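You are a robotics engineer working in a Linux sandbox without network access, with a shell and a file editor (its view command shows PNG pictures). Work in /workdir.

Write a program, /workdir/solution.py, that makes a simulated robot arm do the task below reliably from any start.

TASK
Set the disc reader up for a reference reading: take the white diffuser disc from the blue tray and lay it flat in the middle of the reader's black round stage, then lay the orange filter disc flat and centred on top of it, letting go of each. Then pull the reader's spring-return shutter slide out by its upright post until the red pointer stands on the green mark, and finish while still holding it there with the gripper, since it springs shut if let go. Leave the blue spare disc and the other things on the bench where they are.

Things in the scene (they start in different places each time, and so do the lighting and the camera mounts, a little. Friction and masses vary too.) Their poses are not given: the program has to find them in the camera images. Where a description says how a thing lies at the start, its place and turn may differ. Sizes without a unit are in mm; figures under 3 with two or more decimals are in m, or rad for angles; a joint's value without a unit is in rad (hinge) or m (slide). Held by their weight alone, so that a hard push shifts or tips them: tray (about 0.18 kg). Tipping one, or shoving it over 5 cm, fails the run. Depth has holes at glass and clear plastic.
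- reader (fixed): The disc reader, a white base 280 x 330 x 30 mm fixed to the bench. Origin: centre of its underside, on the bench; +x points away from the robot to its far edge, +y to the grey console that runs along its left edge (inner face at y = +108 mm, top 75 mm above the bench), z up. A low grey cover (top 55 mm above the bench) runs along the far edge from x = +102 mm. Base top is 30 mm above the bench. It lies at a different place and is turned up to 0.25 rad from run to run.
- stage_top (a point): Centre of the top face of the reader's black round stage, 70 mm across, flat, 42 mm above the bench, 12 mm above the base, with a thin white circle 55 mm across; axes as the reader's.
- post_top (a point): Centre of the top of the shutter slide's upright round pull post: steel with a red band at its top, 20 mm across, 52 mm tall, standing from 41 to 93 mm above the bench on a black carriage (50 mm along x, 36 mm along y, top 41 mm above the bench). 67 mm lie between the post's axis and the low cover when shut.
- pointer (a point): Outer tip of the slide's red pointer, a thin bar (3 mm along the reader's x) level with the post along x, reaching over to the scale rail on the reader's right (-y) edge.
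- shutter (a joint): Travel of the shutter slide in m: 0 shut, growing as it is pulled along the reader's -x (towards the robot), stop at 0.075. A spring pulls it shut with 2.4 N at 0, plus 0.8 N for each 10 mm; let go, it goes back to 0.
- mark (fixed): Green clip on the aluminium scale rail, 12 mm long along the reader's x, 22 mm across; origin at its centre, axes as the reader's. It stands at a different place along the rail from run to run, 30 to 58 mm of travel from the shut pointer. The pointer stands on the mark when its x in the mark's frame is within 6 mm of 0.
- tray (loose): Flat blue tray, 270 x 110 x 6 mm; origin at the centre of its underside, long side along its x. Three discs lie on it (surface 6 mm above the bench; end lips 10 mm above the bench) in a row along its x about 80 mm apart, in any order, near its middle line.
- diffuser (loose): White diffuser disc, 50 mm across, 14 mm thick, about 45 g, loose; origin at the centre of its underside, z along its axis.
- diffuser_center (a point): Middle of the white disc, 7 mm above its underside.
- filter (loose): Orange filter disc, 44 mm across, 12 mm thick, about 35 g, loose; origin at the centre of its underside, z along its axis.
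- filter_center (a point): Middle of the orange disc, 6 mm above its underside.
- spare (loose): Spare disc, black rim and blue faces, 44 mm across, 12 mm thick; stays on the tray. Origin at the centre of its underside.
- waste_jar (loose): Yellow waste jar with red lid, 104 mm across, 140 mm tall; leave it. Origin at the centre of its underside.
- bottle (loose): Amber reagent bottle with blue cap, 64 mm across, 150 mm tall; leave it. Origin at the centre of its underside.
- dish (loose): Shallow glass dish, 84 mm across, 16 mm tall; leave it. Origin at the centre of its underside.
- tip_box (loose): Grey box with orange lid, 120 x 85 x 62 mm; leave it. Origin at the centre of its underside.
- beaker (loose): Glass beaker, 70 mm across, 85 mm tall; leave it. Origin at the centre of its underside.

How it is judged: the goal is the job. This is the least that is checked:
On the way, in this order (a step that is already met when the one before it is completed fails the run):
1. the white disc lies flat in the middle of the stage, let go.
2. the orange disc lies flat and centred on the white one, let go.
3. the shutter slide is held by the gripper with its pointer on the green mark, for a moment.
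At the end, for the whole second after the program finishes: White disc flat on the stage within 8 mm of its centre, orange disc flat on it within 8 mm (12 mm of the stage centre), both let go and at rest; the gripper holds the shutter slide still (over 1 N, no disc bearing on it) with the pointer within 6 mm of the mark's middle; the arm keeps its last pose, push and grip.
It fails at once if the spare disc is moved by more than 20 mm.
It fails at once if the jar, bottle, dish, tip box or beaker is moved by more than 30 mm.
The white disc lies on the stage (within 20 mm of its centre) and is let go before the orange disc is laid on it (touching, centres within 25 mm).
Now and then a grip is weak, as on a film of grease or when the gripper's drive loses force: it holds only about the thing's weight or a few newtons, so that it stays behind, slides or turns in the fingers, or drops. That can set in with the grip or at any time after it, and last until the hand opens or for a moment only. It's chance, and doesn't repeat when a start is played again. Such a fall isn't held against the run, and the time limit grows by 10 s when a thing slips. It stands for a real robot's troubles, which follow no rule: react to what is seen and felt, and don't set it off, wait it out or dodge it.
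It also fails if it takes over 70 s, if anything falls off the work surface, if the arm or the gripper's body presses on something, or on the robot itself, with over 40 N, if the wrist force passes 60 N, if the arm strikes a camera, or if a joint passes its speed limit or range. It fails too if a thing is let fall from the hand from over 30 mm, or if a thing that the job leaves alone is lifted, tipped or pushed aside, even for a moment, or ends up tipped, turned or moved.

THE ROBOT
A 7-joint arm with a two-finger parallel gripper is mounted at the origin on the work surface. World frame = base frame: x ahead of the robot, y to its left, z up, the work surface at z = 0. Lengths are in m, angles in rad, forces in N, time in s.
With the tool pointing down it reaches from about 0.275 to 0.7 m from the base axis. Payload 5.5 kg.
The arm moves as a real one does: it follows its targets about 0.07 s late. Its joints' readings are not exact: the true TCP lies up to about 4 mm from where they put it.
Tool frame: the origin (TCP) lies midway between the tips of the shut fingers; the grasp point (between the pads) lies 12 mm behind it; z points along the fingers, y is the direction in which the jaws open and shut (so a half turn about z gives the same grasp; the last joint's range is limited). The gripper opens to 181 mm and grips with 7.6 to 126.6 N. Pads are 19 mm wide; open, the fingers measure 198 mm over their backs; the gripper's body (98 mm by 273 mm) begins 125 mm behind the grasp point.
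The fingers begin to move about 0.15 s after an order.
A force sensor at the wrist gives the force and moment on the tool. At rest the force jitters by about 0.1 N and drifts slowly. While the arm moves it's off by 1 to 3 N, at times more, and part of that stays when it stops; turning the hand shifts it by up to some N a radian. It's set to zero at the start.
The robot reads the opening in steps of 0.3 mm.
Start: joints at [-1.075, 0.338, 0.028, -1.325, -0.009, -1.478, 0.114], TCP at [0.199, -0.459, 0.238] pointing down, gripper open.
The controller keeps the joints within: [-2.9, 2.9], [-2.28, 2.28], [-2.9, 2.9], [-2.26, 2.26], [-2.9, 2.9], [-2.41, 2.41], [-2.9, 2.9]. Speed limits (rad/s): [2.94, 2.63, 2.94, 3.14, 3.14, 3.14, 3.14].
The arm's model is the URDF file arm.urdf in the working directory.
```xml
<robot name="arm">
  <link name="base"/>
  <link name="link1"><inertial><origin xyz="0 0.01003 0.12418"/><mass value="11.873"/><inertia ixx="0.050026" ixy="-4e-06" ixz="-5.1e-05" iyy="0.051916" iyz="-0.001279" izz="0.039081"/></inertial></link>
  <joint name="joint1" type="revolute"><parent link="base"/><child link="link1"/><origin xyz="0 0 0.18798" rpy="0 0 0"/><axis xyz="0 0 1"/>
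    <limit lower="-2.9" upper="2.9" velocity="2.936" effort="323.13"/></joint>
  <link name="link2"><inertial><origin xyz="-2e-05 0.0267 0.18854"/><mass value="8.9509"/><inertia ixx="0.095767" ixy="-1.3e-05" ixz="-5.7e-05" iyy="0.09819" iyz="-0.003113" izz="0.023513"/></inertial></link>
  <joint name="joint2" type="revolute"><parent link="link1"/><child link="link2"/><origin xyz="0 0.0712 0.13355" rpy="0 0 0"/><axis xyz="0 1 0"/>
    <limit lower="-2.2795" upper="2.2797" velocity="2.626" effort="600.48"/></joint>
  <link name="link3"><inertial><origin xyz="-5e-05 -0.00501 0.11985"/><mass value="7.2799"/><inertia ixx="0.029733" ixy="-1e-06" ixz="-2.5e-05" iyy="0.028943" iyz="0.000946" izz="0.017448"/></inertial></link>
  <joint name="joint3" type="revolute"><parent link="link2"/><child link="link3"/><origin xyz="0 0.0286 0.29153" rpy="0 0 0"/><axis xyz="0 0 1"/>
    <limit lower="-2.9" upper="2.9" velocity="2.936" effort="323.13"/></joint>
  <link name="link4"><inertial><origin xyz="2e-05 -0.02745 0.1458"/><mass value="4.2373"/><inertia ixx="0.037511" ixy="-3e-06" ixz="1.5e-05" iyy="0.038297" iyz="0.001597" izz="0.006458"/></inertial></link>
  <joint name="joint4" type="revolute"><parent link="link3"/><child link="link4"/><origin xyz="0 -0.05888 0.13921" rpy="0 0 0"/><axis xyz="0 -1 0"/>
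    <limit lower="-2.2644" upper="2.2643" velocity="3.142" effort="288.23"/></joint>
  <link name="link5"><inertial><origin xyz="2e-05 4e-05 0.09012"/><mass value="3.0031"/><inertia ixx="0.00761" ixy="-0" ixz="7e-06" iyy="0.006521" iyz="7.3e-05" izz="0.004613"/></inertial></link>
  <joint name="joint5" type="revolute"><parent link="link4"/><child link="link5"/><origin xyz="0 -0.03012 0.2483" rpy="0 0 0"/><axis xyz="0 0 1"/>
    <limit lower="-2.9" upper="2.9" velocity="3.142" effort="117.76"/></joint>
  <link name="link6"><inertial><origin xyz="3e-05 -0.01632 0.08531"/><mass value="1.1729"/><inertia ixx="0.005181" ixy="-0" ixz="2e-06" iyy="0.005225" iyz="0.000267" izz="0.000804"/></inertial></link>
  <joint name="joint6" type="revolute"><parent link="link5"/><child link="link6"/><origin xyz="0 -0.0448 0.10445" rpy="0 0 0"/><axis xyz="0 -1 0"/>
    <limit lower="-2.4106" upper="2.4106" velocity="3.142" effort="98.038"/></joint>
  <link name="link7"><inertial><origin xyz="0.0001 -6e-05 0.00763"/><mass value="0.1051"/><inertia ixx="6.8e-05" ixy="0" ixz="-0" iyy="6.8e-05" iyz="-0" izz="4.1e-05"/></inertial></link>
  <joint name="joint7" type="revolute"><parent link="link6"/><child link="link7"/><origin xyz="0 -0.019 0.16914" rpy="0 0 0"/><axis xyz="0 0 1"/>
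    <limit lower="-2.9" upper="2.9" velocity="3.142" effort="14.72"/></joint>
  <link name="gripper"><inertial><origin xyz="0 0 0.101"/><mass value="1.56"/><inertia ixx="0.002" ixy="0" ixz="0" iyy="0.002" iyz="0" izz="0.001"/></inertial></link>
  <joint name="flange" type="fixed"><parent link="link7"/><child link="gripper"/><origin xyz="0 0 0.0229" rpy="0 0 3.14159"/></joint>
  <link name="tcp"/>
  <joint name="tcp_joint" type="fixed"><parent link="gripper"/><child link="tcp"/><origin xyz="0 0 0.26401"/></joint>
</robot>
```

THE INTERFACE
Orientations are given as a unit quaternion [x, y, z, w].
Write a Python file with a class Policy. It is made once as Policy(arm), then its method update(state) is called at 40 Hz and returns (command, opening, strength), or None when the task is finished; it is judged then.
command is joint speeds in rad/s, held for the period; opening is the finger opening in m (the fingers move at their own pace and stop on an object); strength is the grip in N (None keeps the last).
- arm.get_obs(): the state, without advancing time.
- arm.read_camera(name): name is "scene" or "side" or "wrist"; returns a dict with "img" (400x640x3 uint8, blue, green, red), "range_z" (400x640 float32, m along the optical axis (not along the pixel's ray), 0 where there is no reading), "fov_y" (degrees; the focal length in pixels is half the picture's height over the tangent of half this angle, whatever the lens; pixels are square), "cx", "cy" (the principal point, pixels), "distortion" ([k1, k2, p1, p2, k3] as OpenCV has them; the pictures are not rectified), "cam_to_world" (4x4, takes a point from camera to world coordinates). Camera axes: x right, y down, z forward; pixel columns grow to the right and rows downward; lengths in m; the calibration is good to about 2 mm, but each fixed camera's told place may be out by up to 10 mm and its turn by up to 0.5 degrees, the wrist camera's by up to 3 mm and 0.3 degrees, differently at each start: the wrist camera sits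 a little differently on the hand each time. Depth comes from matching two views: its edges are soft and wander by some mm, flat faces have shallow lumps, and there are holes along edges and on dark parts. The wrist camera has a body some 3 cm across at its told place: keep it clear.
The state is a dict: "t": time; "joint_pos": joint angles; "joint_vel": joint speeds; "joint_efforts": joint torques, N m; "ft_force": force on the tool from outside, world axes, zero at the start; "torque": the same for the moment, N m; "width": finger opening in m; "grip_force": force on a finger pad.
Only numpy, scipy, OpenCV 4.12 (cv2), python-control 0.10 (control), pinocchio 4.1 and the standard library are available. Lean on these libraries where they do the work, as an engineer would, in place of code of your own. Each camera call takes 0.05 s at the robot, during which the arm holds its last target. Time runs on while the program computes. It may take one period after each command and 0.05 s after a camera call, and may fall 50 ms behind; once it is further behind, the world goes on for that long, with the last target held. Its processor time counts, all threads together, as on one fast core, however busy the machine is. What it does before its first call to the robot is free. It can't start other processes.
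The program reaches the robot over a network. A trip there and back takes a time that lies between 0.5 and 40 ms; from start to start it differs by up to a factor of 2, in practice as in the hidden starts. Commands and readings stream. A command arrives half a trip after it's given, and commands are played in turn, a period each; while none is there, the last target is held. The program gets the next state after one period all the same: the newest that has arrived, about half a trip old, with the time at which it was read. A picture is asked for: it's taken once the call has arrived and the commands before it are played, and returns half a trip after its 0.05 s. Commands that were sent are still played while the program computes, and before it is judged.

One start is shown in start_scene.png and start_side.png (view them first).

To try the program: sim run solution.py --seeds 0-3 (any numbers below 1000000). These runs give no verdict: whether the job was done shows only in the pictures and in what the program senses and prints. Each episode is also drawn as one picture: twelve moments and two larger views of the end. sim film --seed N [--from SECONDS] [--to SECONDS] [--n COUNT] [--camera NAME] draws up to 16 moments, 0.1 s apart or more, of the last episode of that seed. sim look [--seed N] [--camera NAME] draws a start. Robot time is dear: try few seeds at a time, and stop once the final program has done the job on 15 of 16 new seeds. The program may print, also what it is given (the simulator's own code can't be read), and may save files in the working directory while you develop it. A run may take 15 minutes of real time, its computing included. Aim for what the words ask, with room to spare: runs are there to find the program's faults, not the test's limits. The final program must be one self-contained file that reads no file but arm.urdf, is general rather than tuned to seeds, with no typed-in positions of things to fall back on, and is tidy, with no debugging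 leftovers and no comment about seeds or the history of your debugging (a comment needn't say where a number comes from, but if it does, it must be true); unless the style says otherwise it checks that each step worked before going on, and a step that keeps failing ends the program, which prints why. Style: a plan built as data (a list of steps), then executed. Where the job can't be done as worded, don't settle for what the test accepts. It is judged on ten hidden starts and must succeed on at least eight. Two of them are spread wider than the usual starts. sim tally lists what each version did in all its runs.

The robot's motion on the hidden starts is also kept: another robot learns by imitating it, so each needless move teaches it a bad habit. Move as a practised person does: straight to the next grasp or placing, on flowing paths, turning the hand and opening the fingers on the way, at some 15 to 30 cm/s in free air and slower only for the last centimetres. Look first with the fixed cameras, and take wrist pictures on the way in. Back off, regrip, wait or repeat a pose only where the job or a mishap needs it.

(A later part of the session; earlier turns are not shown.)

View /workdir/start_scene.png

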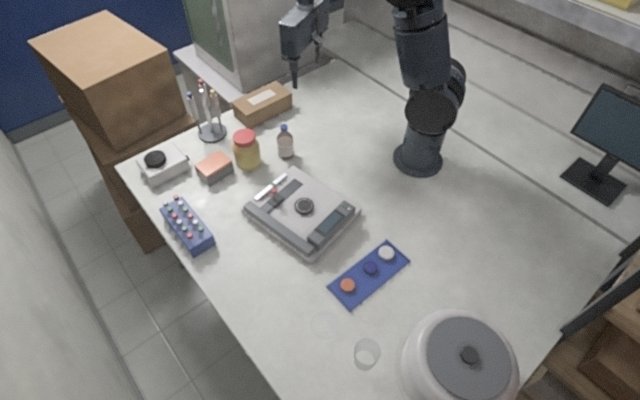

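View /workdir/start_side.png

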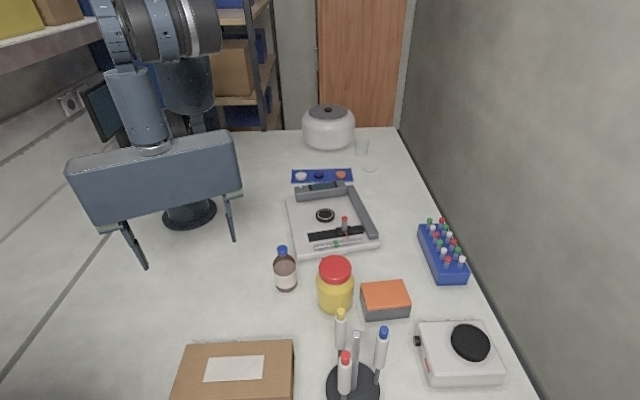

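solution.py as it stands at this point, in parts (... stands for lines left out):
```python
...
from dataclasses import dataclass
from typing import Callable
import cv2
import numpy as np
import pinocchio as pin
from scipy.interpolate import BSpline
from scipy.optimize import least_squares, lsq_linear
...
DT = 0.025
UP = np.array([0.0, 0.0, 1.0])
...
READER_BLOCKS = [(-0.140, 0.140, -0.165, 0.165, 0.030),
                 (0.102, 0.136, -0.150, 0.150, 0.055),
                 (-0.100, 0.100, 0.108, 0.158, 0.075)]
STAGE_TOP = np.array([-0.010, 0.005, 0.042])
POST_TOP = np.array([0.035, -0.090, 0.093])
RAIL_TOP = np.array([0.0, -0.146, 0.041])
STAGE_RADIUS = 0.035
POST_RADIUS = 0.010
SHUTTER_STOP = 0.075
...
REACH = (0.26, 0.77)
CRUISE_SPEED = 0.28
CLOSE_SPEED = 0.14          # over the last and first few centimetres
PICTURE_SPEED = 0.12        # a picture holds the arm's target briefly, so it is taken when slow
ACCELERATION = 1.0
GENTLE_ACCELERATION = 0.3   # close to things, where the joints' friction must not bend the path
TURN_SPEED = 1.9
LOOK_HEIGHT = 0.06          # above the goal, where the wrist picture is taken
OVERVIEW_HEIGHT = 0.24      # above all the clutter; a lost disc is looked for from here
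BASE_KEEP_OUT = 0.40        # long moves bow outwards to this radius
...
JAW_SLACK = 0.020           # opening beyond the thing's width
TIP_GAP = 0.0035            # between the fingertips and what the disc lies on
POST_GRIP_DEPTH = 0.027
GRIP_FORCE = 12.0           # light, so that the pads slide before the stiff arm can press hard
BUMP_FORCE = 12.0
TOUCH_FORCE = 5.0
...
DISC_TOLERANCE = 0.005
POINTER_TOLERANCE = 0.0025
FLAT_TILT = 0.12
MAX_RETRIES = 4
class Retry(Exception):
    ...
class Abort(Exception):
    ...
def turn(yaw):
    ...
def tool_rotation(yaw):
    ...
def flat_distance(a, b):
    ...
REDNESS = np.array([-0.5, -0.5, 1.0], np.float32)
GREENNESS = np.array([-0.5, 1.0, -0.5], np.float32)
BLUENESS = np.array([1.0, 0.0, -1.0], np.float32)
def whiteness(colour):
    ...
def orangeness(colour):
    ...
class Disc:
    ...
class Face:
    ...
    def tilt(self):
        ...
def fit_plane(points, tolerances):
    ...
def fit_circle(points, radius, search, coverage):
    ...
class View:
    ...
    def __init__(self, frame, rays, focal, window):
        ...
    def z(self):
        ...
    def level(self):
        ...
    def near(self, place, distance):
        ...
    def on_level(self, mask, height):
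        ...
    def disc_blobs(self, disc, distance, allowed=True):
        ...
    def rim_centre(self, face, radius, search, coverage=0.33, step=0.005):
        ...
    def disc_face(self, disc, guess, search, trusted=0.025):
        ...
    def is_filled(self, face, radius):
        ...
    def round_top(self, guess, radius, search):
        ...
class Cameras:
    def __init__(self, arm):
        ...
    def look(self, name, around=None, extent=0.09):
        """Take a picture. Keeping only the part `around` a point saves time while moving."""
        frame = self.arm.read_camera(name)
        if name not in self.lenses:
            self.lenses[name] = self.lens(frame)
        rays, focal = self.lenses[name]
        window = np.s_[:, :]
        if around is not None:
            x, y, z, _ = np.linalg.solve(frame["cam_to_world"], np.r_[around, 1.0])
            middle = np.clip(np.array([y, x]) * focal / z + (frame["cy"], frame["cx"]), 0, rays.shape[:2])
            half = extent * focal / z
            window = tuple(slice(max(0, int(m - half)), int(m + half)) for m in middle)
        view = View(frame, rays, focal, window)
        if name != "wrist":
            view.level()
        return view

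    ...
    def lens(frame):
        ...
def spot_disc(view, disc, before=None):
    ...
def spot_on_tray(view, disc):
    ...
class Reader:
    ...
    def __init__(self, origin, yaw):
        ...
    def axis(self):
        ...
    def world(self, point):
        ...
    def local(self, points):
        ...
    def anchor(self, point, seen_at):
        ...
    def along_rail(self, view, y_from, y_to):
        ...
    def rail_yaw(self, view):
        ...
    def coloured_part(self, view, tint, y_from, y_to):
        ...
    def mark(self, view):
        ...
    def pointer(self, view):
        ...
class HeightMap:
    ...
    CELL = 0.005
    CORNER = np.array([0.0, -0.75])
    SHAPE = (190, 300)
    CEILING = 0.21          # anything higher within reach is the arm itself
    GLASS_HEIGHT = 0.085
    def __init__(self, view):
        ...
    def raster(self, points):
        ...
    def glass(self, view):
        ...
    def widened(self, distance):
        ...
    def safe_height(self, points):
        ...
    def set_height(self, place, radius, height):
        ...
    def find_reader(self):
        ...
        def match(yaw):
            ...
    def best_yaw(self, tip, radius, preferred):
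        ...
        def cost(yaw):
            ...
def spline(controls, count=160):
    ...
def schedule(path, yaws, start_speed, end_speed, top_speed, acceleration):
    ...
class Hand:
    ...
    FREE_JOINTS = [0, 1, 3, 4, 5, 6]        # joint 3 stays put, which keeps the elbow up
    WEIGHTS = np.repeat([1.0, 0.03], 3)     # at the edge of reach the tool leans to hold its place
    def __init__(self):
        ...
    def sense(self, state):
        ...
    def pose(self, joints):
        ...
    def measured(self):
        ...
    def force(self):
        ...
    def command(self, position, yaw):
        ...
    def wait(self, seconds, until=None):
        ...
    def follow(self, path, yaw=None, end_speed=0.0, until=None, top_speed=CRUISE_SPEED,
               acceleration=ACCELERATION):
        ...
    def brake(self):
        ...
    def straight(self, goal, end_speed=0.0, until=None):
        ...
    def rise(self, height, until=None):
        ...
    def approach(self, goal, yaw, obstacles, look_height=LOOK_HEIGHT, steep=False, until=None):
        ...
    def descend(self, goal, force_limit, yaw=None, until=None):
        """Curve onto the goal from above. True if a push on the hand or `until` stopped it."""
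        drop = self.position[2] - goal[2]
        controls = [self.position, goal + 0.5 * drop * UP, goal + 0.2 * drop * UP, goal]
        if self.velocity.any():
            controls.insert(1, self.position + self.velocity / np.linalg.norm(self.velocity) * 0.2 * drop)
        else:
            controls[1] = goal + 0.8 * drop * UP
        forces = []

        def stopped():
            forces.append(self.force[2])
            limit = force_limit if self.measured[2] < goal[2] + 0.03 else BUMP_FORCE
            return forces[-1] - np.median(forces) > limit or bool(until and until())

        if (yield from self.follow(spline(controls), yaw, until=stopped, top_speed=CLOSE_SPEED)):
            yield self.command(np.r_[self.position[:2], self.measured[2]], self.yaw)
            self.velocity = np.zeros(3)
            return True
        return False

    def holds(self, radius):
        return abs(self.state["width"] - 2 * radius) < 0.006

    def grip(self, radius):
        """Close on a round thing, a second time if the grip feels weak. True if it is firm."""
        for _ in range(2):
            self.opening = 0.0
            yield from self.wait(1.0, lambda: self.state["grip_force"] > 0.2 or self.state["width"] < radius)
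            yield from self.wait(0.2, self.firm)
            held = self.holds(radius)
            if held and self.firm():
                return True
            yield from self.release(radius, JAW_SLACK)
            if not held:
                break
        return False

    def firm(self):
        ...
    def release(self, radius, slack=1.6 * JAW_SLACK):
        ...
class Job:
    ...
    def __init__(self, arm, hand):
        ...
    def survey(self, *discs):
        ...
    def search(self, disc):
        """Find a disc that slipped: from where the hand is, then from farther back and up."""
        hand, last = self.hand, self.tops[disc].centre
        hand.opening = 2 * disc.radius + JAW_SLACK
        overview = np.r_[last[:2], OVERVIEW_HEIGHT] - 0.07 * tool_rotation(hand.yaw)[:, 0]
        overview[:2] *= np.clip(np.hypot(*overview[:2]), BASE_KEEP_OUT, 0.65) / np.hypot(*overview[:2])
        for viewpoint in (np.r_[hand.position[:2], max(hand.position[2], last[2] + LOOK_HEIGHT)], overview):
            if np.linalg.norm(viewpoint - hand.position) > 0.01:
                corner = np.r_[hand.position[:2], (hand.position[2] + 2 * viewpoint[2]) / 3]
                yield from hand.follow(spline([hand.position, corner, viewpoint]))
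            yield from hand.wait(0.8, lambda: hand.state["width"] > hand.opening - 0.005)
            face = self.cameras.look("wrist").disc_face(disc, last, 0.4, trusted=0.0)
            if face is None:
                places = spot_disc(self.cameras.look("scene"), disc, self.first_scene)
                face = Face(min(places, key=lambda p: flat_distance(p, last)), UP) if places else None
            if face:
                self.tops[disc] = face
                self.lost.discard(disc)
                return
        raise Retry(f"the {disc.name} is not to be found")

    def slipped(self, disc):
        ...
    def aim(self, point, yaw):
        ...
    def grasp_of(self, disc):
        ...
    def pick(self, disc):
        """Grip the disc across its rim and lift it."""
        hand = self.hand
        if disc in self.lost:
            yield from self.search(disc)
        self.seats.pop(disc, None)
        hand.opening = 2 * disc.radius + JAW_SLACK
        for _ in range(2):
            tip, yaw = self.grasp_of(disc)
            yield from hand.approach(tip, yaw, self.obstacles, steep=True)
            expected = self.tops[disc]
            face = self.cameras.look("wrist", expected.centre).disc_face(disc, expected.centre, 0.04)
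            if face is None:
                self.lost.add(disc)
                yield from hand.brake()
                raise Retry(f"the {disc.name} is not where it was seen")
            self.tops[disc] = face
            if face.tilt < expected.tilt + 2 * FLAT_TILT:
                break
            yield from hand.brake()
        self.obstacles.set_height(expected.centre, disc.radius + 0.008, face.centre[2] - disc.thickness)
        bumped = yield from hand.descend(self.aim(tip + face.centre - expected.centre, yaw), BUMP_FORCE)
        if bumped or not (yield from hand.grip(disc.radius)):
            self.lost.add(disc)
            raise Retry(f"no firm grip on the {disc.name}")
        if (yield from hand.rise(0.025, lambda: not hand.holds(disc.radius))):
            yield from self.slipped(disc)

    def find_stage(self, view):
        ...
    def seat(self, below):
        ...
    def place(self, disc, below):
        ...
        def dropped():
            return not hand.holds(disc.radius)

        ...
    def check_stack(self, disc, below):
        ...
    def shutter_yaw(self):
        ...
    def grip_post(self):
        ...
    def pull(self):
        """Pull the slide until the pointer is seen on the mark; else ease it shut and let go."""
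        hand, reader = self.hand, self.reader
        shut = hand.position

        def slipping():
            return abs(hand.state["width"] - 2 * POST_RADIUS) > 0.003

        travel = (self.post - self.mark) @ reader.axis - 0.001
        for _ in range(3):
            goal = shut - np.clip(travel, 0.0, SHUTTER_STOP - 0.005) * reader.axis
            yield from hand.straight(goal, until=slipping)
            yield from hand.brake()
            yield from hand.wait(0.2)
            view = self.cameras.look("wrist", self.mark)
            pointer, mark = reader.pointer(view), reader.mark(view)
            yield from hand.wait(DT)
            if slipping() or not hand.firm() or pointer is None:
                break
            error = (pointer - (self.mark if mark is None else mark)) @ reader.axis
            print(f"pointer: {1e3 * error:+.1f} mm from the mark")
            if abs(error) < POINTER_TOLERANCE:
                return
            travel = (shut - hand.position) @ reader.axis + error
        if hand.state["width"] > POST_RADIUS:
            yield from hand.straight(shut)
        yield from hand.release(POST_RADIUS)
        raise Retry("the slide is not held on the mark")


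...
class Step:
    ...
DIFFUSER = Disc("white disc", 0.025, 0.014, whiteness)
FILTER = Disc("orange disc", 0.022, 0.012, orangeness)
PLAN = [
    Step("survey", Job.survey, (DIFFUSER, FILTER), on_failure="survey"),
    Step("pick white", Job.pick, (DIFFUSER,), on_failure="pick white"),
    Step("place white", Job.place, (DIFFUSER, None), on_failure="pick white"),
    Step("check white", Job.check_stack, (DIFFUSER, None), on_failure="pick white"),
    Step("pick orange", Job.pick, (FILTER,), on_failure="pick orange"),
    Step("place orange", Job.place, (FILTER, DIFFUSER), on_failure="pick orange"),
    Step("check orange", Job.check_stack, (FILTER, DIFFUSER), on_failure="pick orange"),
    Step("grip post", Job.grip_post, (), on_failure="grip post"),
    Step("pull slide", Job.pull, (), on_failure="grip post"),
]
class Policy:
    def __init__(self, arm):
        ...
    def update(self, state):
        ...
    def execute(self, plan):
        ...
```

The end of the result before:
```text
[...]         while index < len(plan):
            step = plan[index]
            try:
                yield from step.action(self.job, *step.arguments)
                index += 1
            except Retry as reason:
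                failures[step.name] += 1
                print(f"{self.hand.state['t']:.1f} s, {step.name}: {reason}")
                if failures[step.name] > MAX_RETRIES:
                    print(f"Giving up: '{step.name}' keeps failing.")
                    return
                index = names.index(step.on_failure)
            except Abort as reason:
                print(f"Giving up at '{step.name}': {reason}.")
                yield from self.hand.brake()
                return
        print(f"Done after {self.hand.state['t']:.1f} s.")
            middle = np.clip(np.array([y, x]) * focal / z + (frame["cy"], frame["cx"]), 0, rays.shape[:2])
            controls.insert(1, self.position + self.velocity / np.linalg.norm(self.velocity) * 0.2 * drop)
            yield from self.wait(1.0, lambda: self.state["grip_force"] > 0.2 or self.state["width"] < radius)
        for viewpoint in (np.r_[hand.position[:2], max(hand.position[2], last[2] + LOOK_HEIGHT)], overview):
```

```bash
cd /workdir; python - <<'E'
s=open('solution.py').read()
def rep(a,b):
    global s
    assert s.count(a)==1,(s.count(a),a)
    s=s.replace(a,b)
rep('''    def grip(self, radius):''','''    def empty(self, radius):
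        """True once the jaws have closed well past a round thing's width."""
        return self.state["width"] < 1.5 * radius

    def grip(self, radius):''')
rep('''lambda: self.state["grip_force"] > 0.2 or self.state["width"] < radius)''','''lambda: self.state["grip_force"] > 0.2 or self.empty(radius))''')
rep("lambda: not hand.holds(disc.radius)","lambda: hand.empty(disc.radius)")
rep("return not hand.holds(disc.radius)","return hand.empty(disc.radius)")
rep('''if hand.state["width"] > POST_RADIUS:''','''if not hand.empty(POST_RADIUS):''')
rep('''            yield from self.release(radius, JAW_SLACK)
''','''            print(f"{self.state['t']:.1f} s: the grip is {'weak' if held else 'amiss'}, opening again")
            yield from self.release(radius, JAW_SLACK)
''')
rep('''            middle = np.clip(np.array([y, x]) * focal / z + (frame["cy"], frame["cx"]), 0, rays.shape[:2])
            half = extent * focal / z
''','''            middle = np.array([y, x]) * focal / z + (frame["cy"], frame["cx"])
            middle, half = np.clip(middle, 0, rays.shape[:2]), extent * focal / z
''')
rep('''            controls.insert(1, self.position + self.velocity / np.linalg.norm(self.velocity) * 0.2 * drop)
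''','''            heading = self.velocity / np.linalg.norm(self.velocity)
            controls.insert(1, self.position + 0.2 * drop * heading)
''')
rep('''        for viewpoint in (np.r_[hand.position[:2], max(hand.position[2], last[2] + LOOK_HEIGHT)], overview):
''','''        here = np.r_[hand.position[:2], max(hand.position[2], last[2] + LOOK_HEIGHT)]
        for viewpoint in (here, overview):
''')
open('solution.py','w').write(s)
E
sim run solution.py --seeds 100-115 | grep -v drawn
```

```text
seed 100: ran (17.37 s, 0.06 s of it while the program computed)
  peaks (forces smoothed over 0.04 s; joint_speed as a share of its limit): {'wrist_N': 25.73, 'joint_speed': 0.35}
  printed:
    white disc: 0.6 mm off centre, tilt 0.007 rad
    orange disc: 0.5 mm off centre, tilt 0.008 rad
    pointer: +1.0 mm from the mark
    Done after 16.1 s.
seed 101: ran (17.36 s, 0.07 s of it while the program computed)
  peaks (forces smoothed over 0.04 s; joint_speed as a share of its limit): {'wrist_N': 24.95, 'joint_speed': 0.28}
  printed:
    white disc: 0.3 mm off centre, tilt 0.004 rad
    orange disc: 1.0 mm off centre, tilt 0.007 rad
    pointer: +0.3 mm from the mark
    Done after 16.1 s.
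seed 102: ran (17.62 s, 0.07 s of it while the program computed)
  peaks (forces smoothed over 0.04 s; joint_speed as a share of its limit): {'wrist_N': 25.81, 'joint_speed': 0.23}
  printed:
    white disc: 0.8 mm off centre, tilt 0.006 rad
    orange disc: 0.6 mm off centre, tilt 0.009 rad
    pointer: +0.3 mm from the mark
    Done after 16.3 s.
seed 103: ran (17.45 s, 0.06 s of it while the program computed)
  peaks (forces smoothed over 0.04 s; joint_speed as a share of its limit): {'wrist_N': 24.15, 'joint_speed': 0.26}
  printed:
    white disc: 1.5 mm off centre, tilt 0.006 rad
    orange disc: 0.6 mm off centre, tilt 0.004 rad
    pointer: -0.7 mm from the mark
    Done after 16.1 s.
seed 104: ran (17.5 s)
  peaks (forces smoothed over 0.04 s; joint_speed as a share of its limit): {'wrist_N': 24.19, 'joint_speed': 0.23}
  printed:
    white disc: 1.8 mm off centre, tilt 0.003 rad
    orange disc: 1.0 mm off centre, tilt 0.003 rad
    pointer: +0.4 mm from the mark
    Done after 16.2 s.
seed 105: ran (18.44 s, 0.07 s of it while the program computed)
  peaks (forces smoothed over 0.04 s; joint_speed as a share of its limit): {'wrist_N': 24.82, 'joint_speed': 0.31}
  printed:
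    white disc: 0.2 mm off centre, tilt 0.004 rad
    orange disc: 1.0 mm off centre, tilt 0.008 rad
    pointer: -0.4 mm from the mark
    Done after 17.1 s.
seed 106: ran (19.17 s)
  peaks (forces smoothed over 0.04 s; joint_speed as a share of its limit): {'wrist_N': 23.34, 'joint_speed': 0.24}
  printed:
    white disc: 0.7 mm off centre, tilt 0.007 rad
    orange disc: 1.5 mm off centre, tilt 0.010 rad
    pointer: +0.6 mm from the mark
    Done after 17.9 s.
seed 107: ran (19.26 s, 0.07 s of it while the program computed)
  peaks (forces smoothed over 0.04 s; joint_speed as a share of its limit): {'wrist_N': 24.75, 'joint_speed': 0.25}
  printed:
    white disc: 0.7 mm off centre, tilt 0.007 rad
    orange disc: 1.3 mm off centre, tilt 0.012 rad
    pointer: +0.4 mm from the mark
    Done after 17.9 s.
seed 108: ran (17.57 s, 0.09 s of it while the program computed)
  peaks (forces smoothed over 0.04 s; joint_speed as a share of its limit): {'wrist_N': 25.76, 'joint_speed': 0.24}
  printed:
    white disc: 1.4 mm off centre, tilt 0.009 rad
    orange disc: 0.8 mm off centre, tilt 0.007 rad
    pointer: -0.0 mm from the mark
    Done after 16.2 s.
seed 109: ran (17.88 s, 0.07 s of it while the program computed)
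  peaks (forces smoothed over 0.04 s; joint_speed as a share of its limit): {'wrist_N': 26.01, 'joint_speed': 0.28}
  printed:
    white disc: 1.4 mm off centre, tilt 0.003 rad
    orange disc: 0.9 mm off centre, tilt 0.006 rad
    pointer: -1.7 mm from the mark
    Done after 16.6 s.
seed 110: ran (17.22 s)
  peaks (forces smoothed over 0.04 s; joint_speed as a share of its limit): {'wrist_N': 22.69, 'joint_speed': 0.26}
  printed:
    white disc: 0.7 mm off centre, tilt 0.008 rad
    orange disc: 0.5 mm off centre, tilt 0.005 rad
    pointer: -1.0 mm from the mark
    Done after 15.9 s.
seed 111: ran (17.79 s, 0.06 s of it while the program computed)
  peaks (forces smoothed over 0.04 s; joint_speed as a share of its limit): {'wrist_N': 22.86, 'joint_speed': 0.33}
  printed:
    white disc: 0.4 mm off centre, tilt 0.006 rad
    orange disc: 0.7 mm off centre, tilt 0.008 rad
    pointer: -0.3 mm from the mark
    Done after 16.5 s.
seed 112: ran (18.74 s, 0.12 s of it while the program computed)
  peaks (forces smoothed over 0.04 s; joint_speed as a share of its limit): {'wrist_N': 24.15, 'joint_speed': 0.25}
  printed:
    white disc: 0.8 mm off centre, tilt 0.002 rad
    orange disc: 1.3 mm off centre, tilt 0.004 rad
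    pointer: +0.6 mm from the mark
    Done after 17.4 s.
seed 113: ran (20.05 s, 0.05 s of it while the program computed)
  peaks (forces smoothed over 0.04 s; joint_speed as a share of its limit): {'wrist_N': 23.32, 'joint_speed': 0.32}
  printed:
    white disc: 1.4 mm off centre, tilt 0.004 rad
    orange disc: 1.7 mm off centre, tilt 0.003 rad
    pointer: -1.5 mm from the mark
    Done after 18.7 s.
seed 114: ran (17.83 s, 0.06 s of it while the program computed)
  peaks (forces smoothed over 0.04 s; joint_speed as a share of its limit): {'wrist_N': 23.41, 'joint_speed': 0.23}
  printed:
    white disc: 1.2 mm off centre, tilt 0.004 rad
    orange disc: 0.9 mm off centre, tilt 0.001 rad
    pointer: +0.3 mm from the mark
    Done after 16.5 s.
seed 115: ran (18.47 s, 0.08 s of it while the program computed)
  peaks (forces smoothed over 0.04 s; joint_speed as a share of its limit): {'wrist_N': 24.68, 'joint_speed': 0.49}
  printed:
    white disc: 0.6 mm off centre, tilt 0.008 rad
    orange disc: 1.1 mm off centre, tilt 0.009 rad
    pointer: +0.4 mm from the mark
    Done after 17.2 s.
16 run
```

```bash
cd /workdir; python - <<'E'
import cv2,glob,numpy as np
T=[]
for s in range(100,116):
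    im=cv2.imread(glob.glob(f'pics/film_*_{s}.png')[0])
    a=cv2.resize(im[30:225,40:260],(240,213)); b=cv2.resize(im[480:675,940:1160],(240,213)); w=cv2.resize(im[790:1003,180:420],(240,213))
    T.append(cv2.putText(np.hstack([a,b,w]),str(s),(3,18),0,.6,(0,255,255),2))
T+= [T[0]*0]*2
cv2.imwrite('dev/a.png',np.vstack([np.hstack(T[i:i+3]) for i in range(0,18,3)]))
E
sim tally; grep -n -i "seed\|pickle\|debug" solution.py; wc -l solution.py
```

View /workdir/dev/a.png

```text
version 1, dev/probe.py: 8 runs, on seeds 0-7; peak wrist force 0 N, highest fall 0 mm, largest shift of a thing to be left alone 0 mm
version 2, dev/probe2.py: 1 runs, on seeds 0; peak wrist force 4 N, highest fall 0 mm, largest shift of a thing to be left alone 0 mm
version 3, dev/logged.py: 1 runs, on seeds 1; peak wrist force 3 N, highest fall 0 mm, largest shift of a thing to be left alone 0 mm
version 4, dev/logged.py: 2 runs, on seeds 1,6; peak wrist force 60 N, highest fall 0 mm, largest shift of a thing to be left alone 0 mm
version 5, dev/logged.py: 4 runs, on seeds 0-3; peak wrist force 26 N, highest fall 0 mm, largest shift of a thing to be left alone 0 mm
version 6, dev/logged.py: 12 runs, on seeds 10-21; peak wrist force 25 N, highest fall 0 mm, largest shift of a thing to be left alone 0 mm
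version 7, dev/logged.py: 2 runs, on seeds 30-31; peak wrist force 23 N, highest fall 94 mm, largest shift of a thing to be left alone 0 mm
version 8, dev/logged.py: 2 runs, on seeds 32-33; peak wrist force 24 N, highest fall 48 mm, largest shift of a thing to be left alone 0 mm
version 9, dev/logged.py: 4 runs, on seeds 33-36; peak wrist force 26 N, highest fall 79 mm, largest shift of a thing to be left alone 0 mm
version 10, solution.py as it stands: 16 runs, on seeds 100-115; peak wrist force 26 N, highest fall 0 mm, largest shift of a thing to be left alone 0 mm
954 solution.py
```

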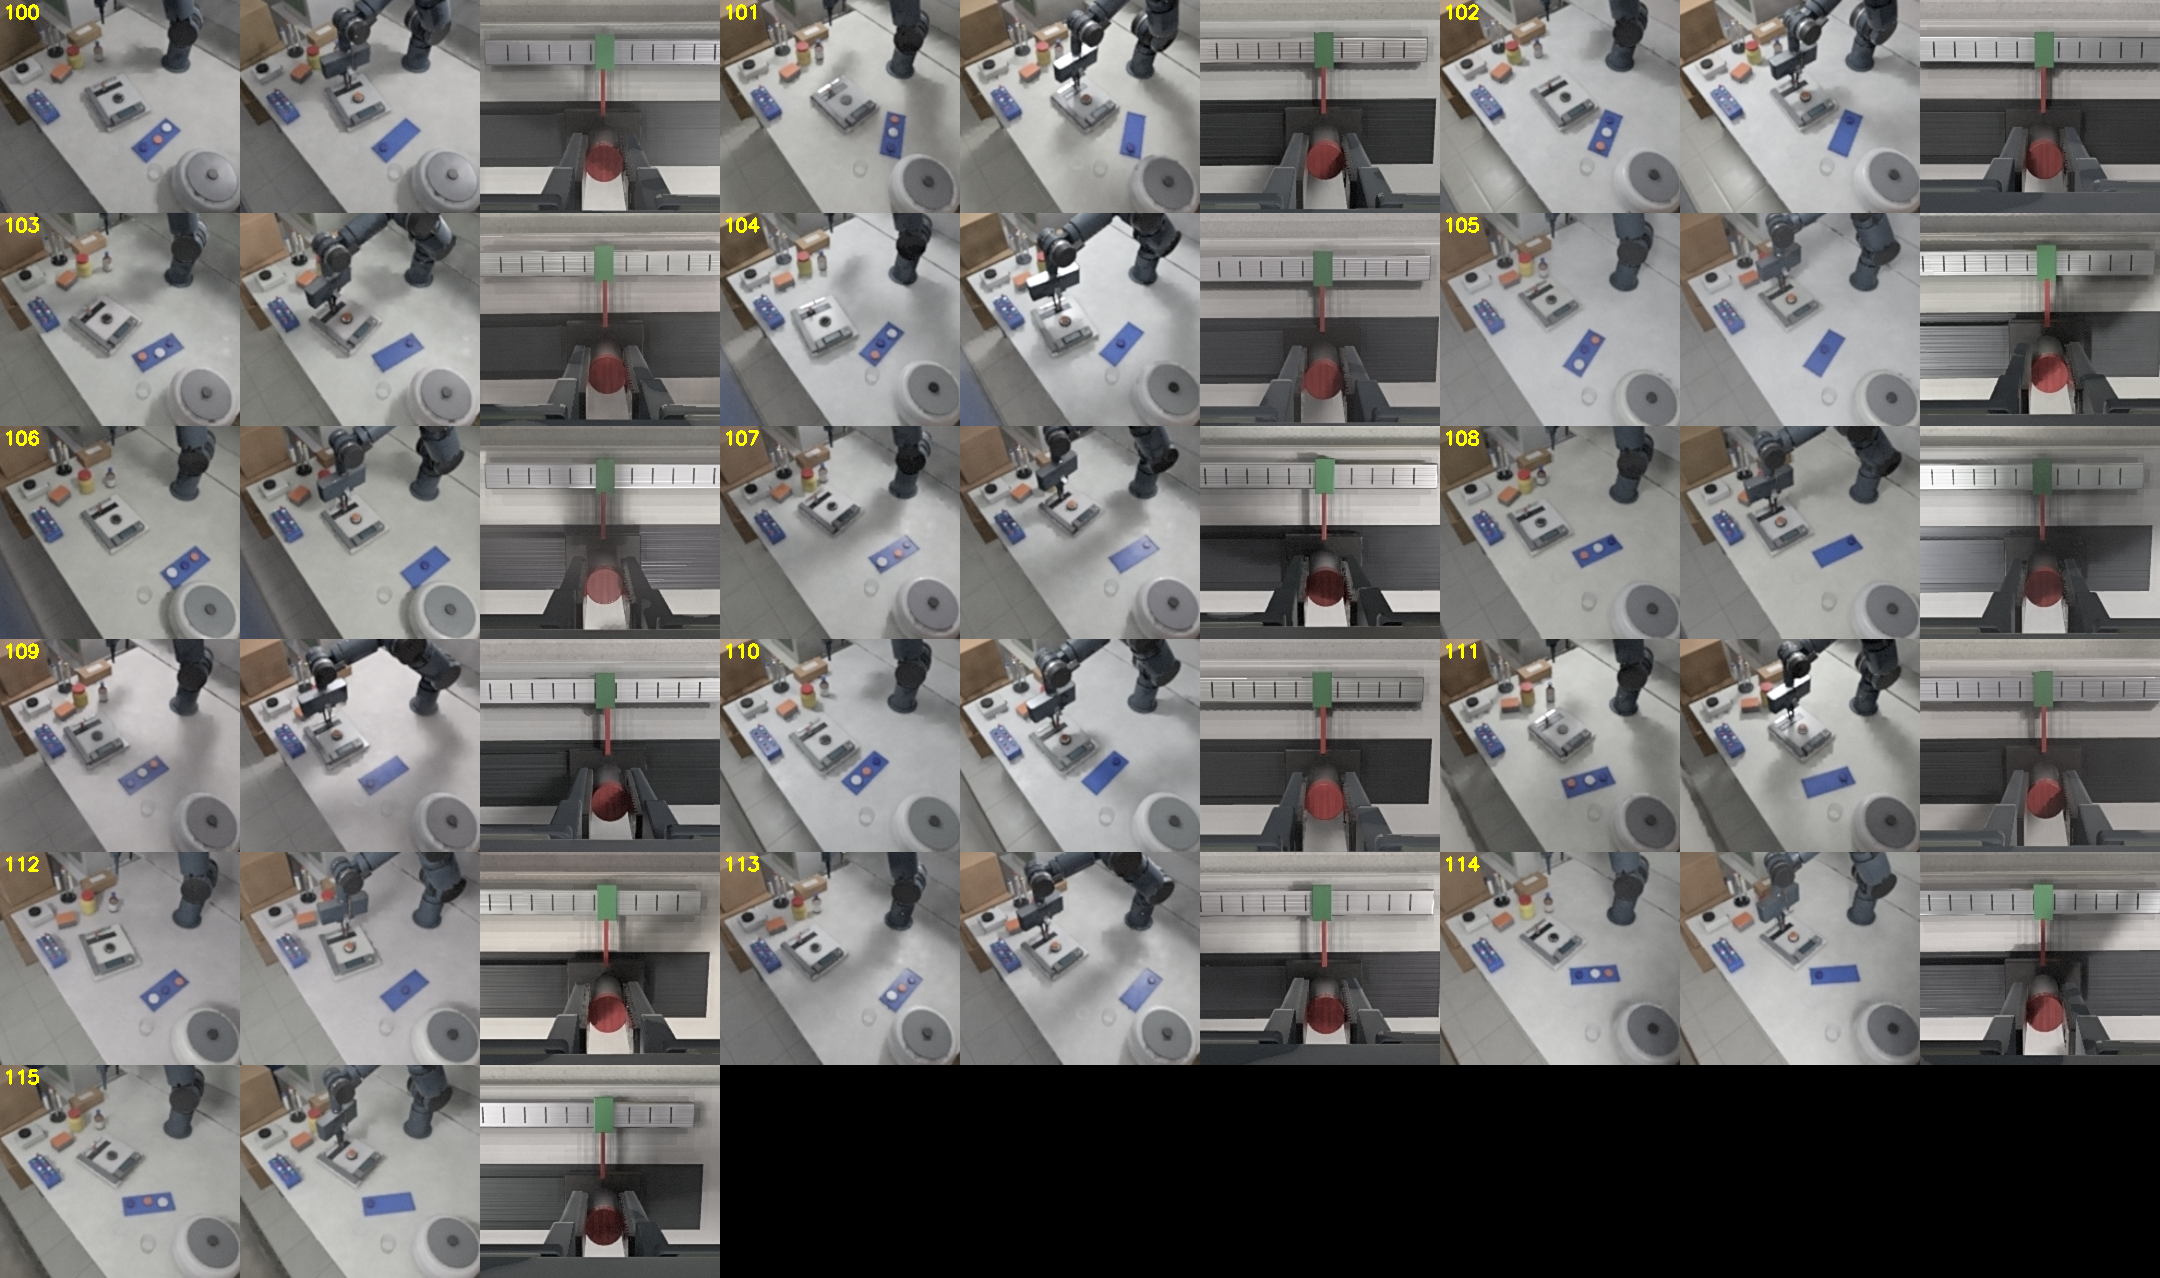

